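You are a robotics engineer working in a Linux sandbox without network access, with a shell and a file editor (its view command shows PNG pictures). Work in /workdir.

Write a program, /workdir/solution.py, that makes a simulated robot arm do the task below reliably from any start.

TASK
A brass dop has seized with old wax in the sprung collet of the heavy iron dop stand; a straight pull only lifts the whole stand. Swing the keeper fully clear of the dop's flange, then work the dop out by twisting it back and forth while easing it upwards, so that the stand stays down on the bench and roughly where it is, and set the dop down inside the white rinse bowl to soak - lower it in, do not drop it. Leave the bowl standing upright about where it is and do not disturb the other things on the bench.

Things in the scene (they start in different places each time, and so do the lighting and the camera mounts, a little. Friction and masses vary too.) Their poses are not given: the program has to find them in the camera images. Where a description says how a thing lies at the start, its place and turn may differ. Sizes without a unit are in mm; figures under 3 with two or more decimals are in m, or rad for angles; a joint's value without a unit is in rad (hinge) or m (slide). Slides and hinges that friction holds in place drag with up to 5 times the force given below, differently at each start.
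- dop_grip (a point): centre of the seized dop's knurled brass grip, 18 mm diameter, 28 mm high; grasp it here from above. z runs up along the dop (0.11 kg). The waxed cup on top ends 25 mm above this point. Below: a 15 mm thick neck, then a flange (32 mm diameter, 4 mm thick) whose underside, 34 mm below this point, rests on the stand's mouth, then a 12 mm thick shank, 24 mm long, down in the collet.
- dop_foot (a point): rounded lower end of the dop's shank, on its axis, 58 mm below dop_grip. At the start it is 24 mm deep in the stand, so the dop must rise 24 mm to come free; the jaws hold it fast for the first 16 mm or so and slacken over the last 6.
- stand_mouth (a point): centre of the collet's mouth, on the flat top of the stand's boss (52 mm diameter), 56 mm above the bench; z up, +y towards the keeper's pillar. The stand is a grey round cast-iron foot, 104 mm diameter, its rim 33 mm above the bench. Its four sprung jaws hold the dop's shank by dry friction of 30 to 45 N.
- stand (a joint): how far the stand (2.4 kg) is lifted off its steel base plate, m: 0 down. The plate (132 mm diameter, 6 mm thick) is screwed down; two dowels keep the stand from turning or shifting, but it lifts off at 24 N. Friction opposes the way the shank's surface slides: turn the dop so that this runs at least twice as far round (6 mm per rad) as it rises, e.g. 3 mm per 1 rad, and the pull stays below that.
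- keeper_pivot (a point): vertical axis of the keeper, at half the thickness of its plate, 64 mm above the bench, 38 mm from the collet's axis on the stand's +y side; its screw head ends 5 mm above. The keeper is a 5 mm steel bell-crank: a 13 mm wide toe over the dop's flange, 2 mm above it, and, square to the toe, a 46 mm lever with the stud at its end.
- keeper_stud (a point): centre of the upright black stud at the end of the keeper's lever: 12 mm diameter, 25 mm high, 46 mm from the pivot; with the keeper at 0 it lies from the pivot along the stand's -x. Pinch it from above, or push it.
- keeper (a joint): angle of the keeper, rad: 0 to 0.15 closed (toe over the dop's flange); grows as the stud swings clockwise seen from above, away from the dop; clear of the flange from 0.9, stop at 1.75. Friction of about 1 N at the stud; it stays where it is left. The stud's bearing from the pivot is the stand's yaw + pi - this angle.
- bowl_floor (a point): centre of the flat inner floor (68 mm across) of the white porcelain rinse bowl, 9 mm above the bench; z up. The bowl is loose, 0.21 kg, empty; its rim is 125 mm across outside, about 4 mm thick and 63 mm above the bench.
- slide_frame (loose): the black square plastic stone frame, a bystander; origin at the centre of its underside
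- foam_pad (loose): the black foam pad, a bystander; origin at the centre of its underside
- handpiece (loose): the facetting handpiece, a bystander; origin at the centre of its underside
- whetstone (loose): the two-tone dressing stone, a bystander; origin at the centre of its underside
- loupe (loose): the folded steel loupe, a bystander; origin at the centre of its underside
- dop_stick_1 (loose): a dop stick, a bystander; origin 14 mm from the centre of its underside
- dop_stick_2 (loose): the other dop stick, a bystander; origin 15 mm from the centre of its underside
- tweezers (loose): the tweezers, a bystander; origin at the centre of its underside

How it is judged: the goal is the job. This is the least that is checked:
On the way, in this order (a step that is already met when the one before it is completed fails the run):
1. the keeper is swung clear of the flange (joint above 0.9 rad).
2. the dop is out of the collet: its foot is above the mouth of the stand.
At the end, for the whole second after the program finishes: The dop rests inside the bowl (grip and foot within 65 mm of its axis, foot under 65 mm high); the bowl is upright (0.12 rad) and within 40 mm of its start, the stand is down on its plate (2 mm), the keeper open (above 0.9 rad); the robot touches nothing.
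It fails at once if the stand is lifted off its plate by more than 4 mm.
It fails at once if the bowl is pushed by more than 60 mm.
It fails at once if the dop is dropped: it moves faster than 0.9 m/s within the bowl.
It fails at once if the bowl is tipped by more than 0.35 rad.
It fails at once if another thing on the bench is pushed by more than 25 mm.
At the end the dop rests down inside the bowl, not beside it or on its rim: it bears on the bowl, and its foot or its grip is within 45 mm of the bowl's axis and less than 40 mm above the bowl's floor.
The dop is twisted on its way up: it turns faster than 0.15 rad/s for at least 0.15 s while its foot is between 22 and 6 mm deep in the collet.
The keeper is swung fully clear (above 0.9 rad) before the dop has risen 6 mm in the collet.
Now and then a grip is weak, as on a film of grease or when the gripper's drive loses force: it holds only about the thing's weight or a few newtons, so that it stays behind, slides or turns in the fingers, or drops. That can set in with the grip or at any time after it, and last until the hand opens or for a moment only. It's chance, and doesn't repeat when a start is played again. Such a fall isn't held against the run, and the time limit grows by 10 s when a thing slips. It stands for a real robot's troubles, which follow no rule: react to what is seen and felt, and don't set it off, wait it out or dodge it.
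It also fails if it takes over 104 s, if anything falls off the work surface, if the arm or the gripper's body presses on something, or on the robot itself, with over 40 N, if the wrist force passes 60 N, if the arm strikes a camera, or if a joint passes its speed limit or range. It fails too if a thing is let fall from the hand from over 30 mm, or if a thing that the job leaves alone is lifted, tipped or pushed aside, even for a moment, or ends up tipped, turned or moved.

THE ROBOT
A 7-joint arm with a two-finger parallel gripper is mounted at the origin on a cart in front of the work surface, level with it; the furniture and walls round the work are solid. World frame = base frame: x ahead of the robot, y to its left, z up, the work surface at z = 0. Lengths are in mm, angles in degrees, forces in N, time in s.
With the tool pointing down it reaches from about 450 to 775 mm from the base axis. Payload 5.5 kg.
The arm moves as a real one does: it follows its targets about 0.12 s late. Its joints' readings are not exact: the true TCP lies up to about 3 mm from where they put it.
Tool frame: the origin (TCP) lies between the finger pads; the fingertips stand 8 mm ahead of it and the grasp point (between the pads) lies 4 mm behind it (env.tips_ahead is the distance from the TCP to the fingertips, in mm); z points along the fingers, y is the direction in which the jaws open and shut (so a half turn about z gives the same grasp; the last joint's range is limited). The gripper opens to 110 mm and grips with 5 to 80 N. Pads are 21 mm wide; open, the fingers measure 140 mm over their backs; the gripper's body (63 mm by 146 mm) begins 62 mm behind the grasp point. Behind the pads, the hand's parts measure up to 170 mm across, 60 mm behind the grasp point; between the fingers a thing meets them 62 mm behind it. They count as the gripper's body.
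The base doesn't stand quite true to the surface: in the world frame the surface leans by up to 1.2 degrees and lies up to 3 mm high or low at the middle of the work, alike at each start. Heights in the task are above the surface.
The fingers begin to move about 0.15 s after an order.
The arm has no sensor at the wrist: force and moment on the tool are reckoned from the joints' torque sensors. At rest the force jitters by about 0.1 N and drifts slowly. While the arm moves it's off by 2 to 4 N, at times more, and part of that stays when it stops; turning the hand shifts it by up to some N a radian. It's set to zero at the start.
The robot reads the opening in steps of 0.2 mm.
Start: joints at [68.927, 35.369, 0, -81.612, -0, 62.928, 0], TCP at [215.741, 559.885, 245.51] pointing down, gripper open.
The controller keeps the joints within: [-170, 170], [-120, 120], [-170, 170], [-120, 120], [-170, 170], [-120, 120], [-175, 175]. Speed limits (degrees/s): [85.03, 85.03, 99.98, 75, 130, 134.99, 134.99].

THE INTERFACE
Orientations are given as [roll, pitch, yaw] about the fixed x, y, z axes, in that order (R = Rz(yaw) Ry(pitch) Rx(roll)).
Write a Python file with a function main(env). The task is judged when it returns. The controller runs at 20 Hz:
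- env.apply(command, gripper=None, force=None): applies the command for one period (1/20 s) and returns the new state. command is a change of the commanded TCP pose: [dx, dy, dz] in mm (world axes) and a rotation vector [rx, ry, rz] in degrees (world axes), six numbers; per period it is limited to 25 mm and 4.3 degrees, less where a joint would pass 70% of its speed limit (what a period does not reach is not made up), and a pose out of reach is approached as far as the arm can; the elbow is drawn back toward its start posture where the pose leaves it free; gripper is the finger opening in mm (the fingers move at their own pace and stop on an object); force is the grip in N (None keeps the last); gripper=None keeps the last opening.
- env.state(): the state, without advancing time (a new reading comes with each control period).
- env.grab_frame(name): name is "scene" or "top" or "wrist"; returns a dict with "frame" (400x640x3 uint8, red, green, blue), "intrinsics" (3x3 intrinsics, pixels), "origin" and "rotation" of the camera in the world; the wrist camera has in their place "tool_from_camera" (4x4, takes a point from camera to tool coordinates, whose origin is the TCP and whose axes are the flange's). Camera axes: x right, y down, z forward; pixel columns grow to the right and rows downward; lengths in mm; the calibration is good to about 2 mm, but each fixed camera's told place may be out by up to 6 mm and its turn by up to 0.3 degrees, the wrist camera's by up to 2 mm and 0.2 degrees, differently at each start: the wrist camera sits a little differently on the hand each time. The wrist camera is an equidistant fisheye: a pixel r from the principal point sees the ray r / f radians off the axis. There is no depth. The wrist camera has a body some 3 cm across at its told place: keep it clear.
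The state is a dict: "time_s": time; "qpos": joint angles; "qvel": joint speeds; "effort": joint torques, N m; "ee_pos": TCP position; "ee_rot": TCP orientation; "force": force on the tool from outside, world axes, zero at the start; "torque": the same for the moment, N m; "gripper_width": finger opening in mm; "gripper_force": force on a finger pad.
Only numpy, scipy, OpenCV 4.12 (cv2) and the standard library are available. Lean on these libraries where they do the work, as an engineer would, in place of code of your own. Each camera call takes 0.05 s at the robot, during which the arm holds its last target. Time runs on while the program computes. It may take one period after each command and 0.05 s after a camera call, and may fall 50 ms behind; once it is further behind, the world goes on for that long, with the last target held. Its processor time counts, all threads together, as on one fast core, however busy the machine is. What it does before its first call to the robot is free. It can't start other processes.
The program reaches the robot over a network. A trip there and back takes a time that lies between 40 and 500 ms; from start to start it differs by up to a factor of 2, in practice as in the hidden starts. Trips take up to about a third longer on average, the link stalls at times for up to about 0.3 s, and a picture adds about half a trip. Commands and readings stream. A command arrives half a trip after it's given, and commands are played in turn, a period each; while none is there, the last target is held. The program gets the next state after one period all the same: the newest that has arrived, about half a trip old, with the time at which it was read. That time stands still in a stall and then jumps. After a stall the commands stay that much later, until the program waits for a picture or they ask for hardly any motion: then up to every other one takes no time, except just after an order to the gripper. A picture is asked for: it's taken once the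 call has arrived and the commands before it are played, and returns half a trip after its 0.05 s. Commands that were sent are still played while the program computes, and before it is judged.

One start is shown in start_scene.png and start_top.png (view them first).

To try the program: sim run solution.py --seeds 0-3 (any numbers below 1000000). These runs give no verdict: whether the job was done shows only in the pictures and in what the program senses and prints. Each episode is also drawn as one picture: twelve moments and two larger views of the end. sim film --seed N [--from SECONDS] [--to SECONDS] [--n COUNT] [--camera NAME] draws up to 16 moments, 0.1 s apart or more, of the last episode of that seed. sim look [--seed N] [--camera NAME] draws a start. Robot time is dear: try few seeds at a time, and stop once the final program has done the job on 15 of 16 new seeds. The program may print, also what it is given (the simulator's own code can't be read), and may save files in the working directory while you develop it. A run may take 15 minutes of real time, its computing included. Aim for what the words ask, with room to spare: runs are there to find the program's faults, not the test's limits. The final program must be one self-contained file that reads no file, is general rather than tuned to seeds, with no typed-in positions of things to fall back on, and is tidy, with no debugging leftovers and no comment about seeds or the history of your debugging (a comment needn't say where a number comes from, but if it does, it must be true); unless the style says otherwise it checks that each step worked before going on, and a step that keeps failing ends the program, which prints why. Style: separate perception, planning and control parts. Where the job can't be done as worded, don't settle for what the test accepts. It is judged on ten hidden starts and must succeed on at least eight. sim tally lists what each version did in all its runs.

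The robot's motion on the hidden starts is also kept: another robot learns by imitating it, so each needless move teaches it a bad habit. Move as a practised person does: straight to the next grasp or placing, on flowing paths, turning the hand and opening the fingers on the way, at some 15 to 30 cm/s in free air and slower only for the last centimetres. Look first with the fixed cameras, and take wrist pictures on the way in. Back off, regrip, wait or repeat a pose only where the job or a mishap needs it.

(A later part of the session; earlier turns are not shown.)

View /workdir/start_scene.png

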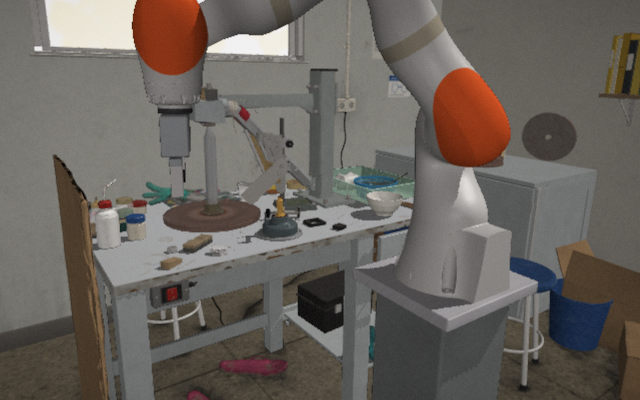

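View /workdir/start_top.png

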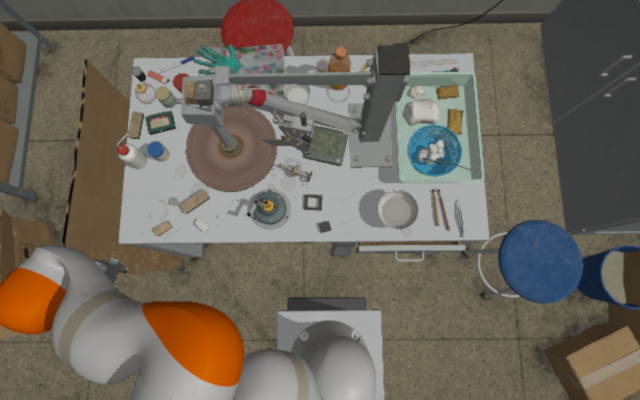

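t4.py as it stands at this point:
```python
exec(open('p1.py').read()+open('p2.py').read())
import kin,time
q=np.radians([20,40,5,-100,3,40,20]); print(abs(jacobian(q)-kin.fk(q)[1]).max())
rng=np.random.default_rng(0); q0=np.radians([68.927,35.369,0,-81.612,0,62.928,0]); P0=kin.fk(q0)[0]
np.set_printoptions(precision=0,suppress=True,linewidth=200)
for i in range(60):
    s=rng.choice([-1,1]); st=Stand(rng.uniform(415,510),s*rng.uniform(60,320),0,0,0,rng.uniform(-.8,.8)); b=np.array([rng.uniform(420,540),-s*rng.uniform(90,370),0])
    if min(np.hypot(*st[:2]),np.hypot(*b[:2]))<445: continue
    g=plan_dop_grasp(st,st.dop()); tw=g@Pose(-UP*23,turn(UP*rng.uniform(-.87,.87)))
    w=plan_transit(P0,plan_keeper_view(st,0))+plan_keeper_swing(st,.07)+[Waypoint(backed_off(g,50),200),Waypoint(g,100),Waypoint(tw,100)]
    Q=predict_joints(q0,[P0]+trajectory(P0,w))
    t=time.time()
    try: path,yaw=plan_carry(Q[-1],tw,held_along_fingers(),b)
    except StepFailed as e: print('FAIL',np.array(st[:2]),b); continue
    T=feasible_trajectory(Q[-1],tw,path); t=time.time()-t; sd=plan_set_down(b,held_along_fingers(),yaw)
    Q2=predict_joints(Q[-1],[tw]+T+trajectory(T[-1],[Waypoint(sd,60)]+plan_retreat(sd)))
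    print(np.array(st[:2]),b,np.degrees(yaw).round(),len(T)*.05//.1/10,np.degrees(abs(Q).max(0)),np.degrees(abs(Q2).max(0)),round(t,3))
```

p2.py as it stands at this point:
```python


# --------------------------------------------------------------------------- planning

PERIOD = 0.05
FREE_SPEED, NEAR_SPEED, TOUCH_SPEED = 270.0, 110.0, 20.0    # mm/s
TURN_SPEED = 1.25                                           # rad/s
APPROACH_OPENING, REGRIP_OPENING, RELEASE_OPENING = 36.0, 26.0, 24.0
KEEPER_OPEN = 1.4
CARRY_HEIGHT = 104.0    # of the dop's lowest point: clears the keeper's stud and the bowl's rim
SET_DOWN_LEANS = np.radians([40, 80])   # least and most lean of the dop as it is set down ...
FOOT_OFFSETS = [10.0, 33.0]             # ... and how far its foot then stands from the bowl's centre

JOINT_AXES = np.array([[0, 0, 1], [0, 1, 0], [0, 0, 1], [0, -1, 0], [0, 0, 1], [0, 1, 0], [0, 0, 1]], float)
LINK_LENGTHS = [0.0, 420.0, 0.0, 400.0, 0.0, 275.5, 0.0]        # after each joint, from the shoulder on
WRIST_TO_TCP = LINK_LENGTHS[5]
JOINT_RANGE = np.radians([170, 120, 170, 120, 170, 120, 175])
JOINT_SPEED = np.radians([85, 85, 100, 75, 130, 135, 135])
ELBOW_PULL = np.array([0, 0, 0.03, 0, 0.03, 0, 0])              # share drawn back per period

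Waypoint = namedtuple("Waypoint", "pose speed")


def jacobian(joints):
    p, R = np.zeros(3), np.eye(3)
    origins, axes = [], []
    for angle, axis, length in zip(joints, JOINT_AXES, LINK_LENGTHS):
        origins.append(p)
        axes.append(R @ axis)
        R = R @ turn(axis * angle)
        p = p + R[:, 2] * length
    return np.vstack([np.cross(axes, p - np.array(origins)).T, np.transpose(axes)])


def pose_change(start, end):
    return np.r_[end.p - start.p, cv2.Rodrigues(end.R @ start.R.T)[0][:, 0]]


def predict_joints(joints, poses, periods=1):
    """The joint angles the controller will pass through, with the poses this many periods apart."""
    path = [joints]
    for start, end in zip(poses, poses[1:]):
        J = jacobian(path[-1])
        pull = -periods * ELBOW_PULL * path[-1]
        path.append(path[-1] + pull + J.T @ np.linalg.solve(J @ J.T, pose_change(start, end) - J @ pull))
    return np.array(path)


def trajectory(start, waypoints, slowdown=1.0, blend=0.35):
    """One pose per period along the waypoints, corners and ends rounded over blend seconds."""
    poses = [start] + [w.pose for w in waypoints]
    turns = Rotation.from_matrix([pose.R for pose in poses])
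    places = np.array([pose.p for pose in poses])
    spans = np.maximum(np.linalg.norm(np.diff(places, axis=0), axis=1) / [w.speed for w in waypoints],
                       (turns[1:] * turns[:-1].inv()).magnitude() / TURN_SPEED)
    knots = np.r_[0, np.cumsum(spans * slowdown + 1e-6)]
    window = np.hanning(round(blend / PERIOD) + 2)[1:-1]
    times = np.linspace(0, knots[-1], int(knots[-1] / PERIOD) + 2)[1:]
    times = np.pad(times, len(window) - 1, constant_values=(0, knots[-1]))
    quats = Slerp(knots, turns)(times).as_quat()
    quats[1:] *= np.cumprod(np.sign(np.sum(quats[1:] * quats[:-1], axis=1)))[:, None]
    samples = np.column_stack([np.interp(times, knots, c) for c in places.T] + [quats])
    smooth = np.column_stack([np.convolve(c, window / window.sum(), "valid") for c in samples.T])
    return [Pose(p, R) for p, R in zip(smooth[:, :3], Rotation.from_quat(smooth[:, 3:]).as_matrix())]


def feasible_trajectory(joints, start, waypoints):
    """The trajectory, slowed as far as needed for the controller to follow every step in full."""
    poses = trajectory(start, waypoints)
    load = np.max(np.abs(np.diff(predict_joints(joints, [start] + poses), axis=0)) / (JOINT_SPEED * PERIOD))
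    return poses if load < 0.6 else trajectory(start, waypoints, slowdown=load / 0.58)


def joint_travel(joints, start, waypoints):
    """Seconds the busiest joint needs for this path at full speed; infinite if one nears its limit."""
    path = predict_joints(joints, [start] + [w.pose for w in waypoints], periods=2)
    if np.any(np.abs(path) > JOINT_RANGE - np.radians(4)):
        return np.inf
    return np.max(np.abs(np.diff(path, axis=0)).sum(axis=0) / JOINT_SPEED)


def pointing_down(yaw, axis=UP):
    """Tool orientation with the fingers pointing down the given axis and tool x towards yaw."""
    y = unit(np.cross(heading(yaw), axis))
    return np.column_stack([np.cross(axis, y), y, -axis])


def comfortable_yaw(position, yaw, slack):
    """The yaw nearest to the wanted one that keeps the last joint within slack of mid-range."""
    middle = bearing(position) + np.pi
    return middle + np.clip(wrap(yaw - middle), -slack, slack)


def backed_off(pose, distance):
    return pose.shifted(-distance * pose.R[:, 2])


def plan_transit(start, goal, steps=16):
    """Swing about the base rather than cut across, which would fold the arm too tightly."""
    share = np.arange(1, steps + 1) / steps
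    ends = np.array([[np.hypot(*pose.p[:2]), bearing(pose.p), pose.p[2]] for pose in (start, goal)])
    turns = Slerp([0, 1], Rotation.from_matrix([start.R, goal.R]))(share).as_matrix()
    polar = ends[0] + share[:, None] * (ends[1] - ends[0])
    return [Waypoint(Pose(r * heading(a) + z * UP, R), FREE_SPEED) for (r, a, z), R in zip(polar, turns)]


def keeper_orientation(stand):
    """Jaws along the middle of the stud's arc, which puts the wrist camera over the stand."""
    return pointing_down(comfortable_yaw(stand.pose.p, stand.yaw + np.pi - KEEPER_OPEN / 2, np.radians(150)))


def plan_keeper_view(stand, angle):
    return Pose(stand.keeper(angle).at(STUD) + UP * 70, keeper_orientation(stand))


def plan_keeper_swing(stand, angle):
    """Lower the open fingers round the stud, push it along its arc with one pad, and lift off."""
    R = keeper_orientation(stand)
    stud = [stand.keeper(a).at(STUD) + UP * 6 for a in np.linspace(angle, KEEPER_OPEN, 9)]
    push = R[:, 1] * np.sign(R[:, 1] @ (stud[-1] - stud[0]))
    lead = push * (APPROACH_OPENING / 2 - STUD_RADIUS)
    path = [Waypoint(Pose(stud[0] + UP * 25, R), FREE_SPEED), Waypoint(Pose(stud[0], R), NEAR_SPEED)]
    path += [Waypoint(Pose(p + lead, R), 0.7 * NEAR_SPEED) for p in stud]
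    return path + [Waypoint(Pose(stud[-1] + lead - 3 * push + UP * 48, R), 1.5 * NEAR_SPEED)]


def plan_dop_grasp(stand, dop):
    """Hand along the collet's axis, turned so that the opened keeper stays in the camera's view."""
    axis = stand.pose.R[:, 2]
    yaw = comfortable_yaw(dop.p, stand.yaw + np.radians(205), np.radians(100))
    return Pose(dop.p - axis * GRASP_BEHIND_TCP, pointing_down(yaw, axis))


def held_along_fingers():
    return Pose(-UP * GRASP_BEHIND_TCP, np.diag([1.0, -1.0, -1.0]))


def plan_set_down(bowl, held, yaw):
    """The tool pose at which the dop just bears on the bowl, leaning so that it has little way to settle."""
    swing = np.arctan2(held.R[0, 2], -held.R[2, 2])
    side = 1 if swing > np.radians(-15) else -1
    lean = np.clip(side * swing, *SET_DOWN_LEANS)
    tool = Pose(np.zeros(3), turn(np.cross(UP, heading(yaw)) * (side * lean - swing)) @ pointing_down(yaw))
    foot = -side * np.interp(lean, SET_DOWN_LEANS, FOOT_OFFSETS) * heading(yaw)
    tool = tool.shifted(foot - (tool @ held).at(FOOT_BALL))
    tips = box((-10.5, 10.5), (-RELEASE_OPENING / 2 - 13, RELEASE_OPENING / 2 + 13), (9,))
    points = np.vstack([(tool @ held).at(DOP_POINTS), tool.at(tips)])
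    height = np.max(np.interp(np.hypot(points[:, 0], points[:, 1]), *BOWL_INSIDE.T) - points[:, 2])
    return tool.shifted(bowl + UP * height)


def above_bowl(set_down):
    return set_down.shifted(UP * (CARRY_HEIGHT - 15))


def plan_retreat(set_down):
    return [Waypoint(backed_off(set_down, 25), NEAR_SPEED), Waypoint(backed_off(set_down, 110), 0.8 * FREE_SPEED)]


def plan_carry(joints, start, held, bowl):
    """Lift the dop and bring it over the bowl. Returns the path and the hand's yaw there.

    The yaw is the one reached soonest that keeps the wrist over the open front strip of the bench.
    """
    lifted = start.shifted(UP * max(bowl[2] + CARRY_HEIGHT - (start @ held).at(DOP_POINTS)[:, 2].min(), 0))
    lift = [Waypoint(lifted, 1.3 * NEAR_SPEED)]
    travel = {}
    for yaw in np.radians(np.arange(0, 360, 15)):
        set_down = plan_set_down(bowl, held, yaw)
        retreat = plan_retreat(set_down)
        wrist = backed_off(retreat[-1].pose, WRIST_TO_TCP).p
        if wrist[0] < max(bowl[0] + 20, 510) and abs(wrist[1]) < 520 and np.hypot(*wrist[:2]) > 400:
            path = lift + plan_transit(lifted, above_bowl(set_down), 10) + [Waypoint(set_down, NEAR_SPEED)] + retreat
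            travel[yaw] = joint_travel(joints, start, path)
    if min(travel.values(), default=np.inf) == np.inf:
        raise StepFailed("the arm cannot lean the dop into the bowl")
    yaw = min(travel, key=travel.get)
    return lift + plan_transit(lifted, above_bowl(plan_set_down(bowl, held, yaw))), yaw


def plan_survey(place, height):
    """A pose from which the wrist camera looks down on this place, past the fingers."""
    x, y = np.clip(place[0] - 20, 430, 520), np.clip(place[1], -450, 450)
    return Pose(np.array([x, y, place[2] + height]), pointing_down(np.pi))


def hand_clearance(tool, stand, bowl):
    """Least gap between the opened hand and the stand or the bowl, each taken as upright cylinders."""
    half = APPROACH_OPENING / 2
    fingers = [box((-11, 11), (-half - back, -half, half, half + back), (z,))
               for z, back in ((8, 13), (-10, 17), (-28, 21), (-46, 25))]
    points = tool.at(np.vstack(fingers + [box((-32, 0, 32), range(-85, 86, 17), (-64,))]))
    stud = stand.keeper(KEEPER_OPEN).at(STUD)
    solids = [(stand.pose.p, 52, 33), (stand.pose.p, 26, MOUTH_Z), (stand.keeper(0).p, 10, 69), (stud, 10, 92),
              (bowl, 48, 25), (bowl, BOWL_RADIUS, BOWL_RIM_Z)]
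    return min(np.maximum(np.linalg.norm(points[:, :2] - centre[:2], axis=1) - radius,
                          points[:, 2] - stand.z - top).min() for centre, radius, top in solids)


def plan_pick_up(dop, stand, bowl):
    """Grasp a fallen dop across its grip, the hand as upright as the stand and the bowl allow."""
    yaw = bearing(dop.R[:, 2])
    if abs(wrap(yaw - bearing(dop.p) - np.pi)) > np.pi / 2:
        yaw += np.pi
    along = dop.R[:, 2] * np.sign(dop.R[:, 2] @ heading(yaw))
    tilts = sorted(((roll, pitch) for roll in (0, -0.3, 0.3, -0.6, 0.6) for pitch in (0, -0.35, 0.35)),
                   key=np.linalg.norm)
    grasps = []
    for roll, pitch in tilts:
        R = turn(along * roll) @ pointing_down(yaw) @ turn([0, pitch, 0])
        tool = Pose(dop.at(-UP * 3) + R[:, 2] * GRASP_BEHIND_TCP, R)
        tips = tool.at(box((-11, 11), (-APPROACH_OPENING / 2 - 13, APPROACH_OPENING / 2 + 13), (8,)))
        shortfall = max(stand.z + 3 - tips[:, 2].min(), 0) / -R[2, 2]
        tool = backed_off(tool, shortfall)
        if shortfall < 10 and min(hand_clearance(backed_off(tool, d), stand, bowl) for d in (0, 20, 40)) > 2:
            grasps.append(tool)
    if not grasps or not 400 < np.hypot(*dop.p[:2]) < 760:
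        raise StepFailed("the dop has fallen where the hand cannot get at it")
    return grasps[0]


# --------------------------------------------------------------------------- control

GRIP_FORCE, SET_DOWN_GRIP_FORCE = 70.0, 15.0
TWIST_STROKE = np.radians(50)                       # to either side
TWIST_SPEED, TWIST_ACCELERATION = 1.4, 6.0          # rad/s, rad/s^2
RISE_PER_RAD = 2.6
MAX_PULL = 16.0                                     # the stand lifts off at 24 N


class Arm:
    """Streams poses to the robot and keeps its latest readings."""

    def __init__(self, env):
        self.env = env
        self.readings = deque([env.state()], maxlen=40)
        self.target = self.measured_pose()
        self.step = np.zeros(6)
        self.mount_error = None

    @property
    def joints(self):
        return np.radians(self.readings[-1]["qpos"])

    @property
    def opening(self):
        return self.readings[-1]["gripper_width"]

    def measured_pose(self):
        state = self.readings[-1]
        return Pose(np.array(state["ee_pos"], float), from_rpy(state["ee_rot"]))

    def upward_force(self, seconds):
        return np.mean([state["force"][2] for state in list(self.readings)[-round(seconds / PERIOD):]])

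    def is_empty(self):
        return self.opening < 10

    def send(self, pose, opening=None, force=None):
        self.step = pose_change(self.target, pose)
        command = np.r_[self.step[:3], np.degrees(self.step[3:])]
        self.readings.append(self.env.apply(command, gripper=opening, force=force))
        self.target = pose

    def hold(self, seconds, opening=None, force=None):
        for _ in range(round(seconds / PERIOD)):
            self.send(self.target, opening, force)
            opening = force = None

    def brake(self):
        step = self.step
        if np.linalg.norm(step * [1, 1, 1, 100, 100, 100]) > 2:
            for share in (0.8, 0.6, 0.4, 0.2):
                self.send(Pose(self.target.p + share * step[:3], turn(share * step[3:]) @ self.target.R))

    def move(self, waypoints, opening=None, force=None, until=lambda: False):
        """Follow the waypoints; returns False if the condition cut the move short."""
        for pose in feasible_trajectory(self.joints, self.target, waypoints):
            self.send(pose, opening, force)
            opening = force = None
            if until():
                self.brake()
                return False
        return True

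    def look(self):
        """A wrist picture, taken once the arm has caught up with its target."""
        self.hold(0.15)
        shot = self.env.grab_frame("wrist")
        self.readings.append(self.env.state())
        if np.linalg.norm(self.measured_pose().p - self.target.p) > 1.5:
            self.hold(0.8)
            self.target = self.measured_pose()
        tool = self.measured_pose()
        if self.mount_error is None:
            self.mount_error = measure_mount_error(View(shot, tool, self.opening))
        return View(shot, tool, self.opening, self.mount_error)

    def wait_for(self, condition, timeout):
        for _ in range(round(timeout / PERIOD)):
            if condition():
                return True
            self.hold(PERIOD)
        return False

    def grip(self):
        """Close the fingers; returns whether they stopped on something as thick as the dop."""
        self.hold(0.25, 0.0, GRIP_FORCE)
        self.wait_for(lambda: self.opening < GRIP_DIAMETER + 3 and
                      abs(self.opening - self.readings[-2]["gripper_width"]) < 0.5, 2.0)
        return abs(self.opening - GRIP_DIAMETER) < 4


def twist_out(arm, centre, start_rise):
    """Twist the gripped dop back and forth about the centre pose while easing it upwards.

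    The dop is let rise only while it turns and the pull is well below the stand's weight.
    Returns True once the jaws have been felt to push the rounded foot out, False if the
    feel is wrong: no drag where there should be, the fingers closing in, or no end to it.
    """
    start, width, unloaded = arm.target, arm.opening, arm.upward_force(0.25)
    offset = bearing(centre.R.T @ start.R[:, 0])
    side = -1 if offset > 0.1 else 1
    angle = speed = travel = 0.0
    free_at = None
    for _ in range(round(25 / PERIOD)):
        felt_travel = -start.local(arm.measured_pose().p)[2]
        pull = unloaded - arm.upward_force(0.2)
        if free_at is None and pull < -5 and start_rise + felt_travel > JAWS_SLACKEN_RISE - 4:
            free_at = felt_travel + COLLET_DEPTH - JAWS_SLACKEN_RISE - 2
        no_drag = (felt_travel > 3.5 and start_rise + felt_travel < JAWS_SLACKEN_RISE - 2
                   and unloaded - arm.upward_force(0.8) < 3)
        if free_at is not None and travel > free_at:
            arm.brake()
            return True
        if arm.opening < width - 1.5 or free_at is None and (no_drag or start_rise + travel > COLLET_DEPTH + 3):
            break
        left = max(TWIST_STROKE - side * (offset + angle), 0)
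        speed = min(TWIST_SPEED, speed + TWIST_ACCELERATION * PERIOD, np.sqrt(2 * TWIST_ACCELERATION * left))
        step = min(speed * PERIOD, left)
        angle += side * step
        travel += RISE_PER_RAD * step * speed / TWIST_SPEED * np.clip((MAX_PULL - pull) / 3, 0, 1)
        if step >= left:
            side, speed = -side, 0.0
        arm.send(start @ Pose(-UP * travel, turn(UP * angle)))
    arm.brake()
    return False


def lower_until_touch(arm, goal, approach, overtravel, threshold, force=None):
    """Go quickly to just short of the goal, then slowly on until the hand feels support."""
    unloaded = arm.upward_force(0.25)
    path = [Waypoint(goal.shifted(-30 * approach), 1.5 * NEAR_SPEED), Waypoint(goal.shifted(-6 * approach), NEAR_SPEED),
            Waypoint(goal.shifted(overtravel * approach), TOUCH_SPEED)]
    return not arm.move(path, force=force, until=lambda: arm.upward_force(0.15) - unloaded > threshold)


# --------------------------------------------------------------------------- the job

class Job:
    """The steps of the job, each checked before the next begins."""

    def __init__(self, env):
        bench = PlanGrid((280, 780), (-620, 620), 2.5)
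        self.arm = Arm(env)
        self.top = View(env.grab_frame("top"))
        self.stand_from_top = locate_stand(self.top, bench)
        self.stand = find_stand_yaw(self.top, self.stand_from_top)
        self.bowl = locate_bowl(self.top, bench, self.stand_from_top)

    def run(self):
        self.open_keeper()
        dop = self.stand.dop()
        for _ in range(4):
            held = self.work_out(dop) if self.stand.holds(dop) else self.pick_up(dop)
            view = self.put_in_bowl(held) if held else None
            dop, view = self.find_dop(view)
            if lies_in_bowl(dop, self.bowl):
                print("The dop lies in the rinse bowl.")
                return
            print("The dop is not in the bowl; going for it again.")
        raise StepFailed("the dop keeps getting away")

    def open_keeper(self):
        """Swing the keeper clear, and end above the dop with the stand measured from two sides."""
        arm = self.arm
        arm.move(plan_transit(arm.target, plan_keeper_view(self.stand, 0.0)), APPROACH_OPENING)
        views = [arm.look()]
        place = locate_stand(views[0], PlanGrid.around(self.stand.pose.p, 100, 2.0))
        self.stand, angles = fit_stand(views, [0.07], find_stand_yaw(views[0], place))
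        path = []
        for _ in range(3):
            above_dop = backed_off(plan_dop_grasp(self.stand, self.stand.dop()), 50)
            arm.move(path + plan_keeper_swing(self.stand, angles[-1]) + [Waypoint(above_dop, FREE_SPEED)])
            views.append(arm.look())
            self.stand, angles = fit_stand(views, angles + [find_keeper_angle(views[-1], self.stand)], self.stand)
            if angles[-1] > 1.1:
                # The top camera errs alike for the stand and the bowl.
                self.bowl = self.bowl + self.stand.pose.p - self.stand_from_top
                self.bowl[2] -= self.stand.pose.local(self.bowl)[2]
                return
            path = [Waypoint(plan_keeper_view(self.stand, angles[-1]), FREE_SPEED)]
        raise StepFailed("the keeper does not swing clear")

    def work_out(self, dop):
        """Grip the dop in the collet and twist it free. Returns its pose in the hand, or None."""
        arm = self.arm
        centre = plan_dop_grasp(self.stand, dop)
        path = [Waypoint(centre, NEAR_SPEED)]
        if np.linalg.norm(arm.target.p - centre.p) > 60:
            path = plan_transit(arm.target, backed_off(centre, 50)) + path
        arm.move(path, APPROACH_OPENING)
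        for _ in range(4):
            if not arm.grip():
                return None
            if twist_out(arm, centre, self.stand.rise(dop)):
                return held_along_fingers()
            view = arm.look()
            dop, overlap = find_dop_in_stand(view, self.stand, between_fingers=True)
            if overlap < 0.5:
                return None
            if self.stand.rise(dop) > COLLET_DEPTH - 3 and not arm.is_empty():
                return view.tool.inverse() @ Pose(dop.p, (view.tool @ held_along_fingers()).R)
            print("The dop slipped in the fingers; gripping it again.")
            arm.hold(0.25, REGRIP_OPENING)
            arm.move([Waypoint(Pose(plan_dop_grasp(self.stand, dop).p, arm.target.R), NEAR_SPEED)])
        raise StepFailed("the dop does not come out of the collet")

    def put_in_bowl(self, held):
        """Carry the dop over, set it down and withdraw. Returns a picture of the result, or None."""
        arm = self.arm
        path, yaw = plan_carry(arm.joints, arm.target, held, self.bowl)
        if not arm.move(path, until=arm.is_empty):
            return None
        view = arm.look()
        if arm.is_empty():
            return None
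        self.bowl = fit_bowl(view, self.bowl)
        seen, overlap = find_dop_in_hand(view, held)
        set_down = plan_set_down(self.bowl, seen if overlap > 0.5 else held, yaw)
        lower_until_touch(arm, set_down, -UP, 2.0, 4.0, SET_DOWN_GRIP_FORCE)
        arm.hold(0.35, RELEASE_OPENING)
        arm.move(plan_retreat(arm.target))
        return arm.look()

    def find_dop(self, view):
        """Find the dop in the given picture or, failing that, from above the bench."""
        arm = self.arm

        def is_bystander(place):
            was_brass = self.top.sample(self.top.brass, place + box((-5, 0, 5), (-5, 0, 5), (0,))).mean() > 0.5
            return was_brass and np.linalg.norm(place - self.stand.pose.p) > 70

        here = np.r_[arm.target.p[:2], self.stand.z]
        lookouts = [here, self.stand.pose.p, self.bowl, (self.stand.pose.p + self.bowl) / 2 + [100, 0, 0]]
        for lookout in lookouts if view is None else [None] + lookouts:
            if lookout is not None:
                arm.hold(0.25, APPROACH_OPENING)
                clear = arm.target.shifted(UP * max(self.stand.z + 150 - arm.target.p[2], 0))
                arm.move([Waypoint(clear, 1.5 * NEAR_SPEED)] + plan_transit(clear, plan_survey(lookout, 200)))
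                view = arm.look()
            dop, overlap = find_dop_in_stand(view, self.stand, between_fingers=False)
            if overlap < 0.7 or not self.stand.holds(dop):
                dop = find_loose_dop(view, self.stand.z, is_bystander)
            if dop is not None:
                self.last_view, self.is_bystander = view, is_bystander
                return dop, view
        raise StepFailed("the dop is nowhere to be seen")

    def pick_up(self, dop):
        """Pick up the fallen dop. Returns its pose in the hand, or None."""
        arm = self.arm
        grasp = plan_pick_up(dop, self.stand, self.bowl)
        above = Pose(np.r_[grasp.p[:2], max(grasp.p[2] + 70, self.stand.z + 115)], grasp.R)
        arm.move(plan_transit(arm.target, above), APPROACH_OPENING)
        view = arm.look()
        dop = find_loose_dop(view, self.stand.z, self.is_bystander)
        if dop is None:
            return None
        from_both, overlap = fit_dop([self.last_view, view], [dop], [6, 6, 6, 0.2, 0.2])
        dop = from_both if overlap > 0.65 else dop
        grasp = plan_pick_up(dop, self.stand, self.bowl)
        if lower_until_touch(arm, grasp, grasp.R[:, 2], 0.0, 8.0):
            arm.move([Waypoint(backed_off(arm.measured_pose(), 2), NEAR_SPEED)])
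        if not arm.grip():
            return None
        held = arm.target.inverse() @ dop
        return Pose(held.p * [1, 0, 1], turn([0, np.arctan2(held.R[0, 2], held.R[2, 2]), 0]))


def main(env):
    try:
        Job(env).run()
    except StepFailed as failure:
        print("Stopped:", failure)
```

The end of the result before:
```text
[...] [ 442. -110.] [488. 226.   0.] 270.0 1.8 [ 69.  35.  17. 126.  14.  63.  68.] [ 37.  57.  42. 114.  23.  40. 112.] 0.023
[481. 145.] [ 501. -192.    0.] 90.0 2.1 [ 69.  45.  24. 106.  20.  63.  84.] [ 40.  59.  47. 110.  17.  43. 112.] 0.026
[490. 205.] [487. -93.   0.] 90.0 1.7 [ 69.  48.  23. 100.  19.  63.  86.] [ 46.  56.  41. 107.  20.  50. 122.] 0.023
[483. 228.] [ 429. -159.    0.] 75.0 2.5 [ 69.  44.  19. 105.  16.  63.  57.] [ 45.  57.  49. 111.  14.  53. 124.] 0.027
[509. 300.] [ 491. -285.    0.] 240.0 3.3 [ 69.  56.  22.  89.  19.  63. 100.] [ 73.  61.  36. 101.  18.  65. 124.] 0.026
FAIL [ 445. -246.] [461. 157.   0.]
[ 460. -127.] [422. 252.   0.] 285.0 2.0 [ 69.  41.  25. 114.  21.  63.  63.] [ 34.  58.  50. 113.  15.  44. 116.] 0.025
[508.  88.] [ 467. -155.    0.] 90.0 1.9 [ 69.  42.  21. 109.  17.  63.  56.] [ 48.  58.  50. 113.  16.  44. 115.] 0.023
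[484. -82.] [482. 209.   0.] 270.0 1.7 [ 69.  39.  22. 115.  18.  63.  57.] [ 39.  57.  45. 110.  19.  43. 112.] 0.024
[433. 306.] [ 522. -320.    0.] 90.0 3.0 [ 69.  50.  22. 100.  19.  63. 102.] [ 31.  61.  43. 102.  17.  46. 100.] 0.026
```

```bash
cd /workdir; cat > ed.py <<'E'
class Ed:
    def __init__(s,f): s.f=f; s.t=open(f).read()
    def __call__(s,a,b):
        assert a in s.t,a
        s.t=s.t.replace(a,b); open(s.f,'w').write(s.t)
E
python3 - <<'E'
from ed import Ed
r=Ed('p2.py')
r('''JOINT_RANGE =''','''WRIST_MIN_RADIUS = 450.0                                        # nearer the base the elbow meets its limit
JOINT_RANGE =''')
r('''def plan_transit(''','''def wrist_of(tool):
    return backed_off(tool, WRIST_TO_TCP).p


def reachable_axis(position):
    """Vertical, or close to the base leaning outwards just enough to spare the elbow."""
    return unit(UP + heading(bearing(position)) * max(WRIST_MIN_RADIUS - np.hypot(*position[:2]), 0) / WRIST_TO_TCP)


def plan_transit(''')
r('''    polar = ends[0] + share[:, None] * (ends[1] - ends[0])
    return [Waypoint(Pose(r * heading(a) + z * UP, R), FREE_SPEED) for (r, a, z), R in zip(polar, turns)]
''','''    polar = ends[0] + share[:, None] * (ends[1] - ends[0])
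    poses = [Pose(r * heading(a) + z * UP, R) for (r, a, z), R in zip(polar, turns)]
    bulge = min(max(WRIST_MIN_RADIUS - np.hypot(*wrist_of(poses[steps // 2]))[:2]), 0), 50)
    return [Waypoint(pose.shifted(heading(bearing(pose.p)) * bulge * np.sin(np.pi * s)), FREE_SPEED)
            for pose, s in zip(poses, share)]
'''.replace('[steps // 2]))[:2])','[steps // 2])[:2])'))
r('''    return pointing_down(comfortable_yaw(stand.pose.p, stand.yaw + np.pi - KEEPER_OPEN / 2, np.radians(150)))''','''    yaw = comfortable_yaw(stand.pose.p, stand.yaw + np.pi - KEEPER_OPEN / 2, np.radians(150))
    return pointing_down(yaw, reachable_axis(stand.keeper(0.2).at(STUD)))''')
r("wrist = backed_off(retreat[-1].pose, WRIST_TO_TCP).p","wrist = wrist_of(retreat[-1].pose)")
r("np.radians(4)):","np.radians(2)):")
r("np.clip(place[0] - 20, 430, 520)","np.clip(place[0] - 20, 460, 520)")
r("R = turn(along * roll) @ pointing_down(yaw) @ turn([0, pitch, 0])","upright = pointing_down(yaw, reachable_axis(dop.p))\n        R = turn(along * roll) @ upright @ turn([0, pitch, 0])")
r("not 400 < np.hypot(*dop.p[:2]) < 760","np.hypot(*dop.p[:2]) > 760")
E
sed -i 's/range(60)/range(400)/; s/^    print(np.array(st\[:2\]),b,np.deg.*/    M.append(np.r_[np.degrees(abs(Q).max(0)),np.degrees(abs(Q2).max(0)),len(T)*.05])/; s/^rng=/M=[];rng=/' t4.py; echo 'print(len(M),np.max(M,0),np.mean(M,0))' >> t4.py; python3 t4.py
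```

```text
1.1368683772161603e-13
FAIL [ 445. -109.] [443. 252.   0.]
FAIL [498. 293.] [ 444. -268.    0.]
FAIL [ 476. -236.] [466. 265.   0.]
FAIL [ 471. -248.] [454. 295.   0.]
FAIL [441. 304.] [ 442. -158.    0.]
FAIL [488. -64.] [443. 305.   0.]
FAIL [ 493. -173.] [452. 354.   0.]
FAIL [ 423. -139.] [452. 288.   0.]
FAIL [ 506. -291.] [442. 324.   0.]
FAIL [468. 175.] [ 458. -346.    0.]
FAIL [469. 166.] [ 443. -365.    0.]
FAIL [ 446. -124.] [456. 346.   0.]
FAIL [441. 272.] [ 461. -339.    0.]
FAIL [ 435. -173.] [459. 183.   0.]
FAIL [ 457. -173.] [446. 290.   0.]
FAIL [ 501. -244.] [442. 287.   0.]
FAIL [ 430. -225.] [470. 299.   0.]
FAIL [489. -79.] [466. 333.   0.]
FAIL [461. 177.] [ 448. -289.    0.]
FAIL [425. 207.] [ 455. -331.    0.]
FAIL [ 490. -235.] [443. 115.   0.]
FAIL [ 434. -202.] [463. 198.   0.]
FAIL [ 436. -140.] [444. 279.   0.]
FAIL [419. 196.] [ 447. -213.    0.]
345 [ 69.  56.  27. 120.  22.  63. 124.  96.  67.  58. 116.  38.  94. 152.   4.] [ 69.  42.  20. 110.  16.  63.  67.  45.  59.  41. 109.  18.  52. 116.   2.]
```

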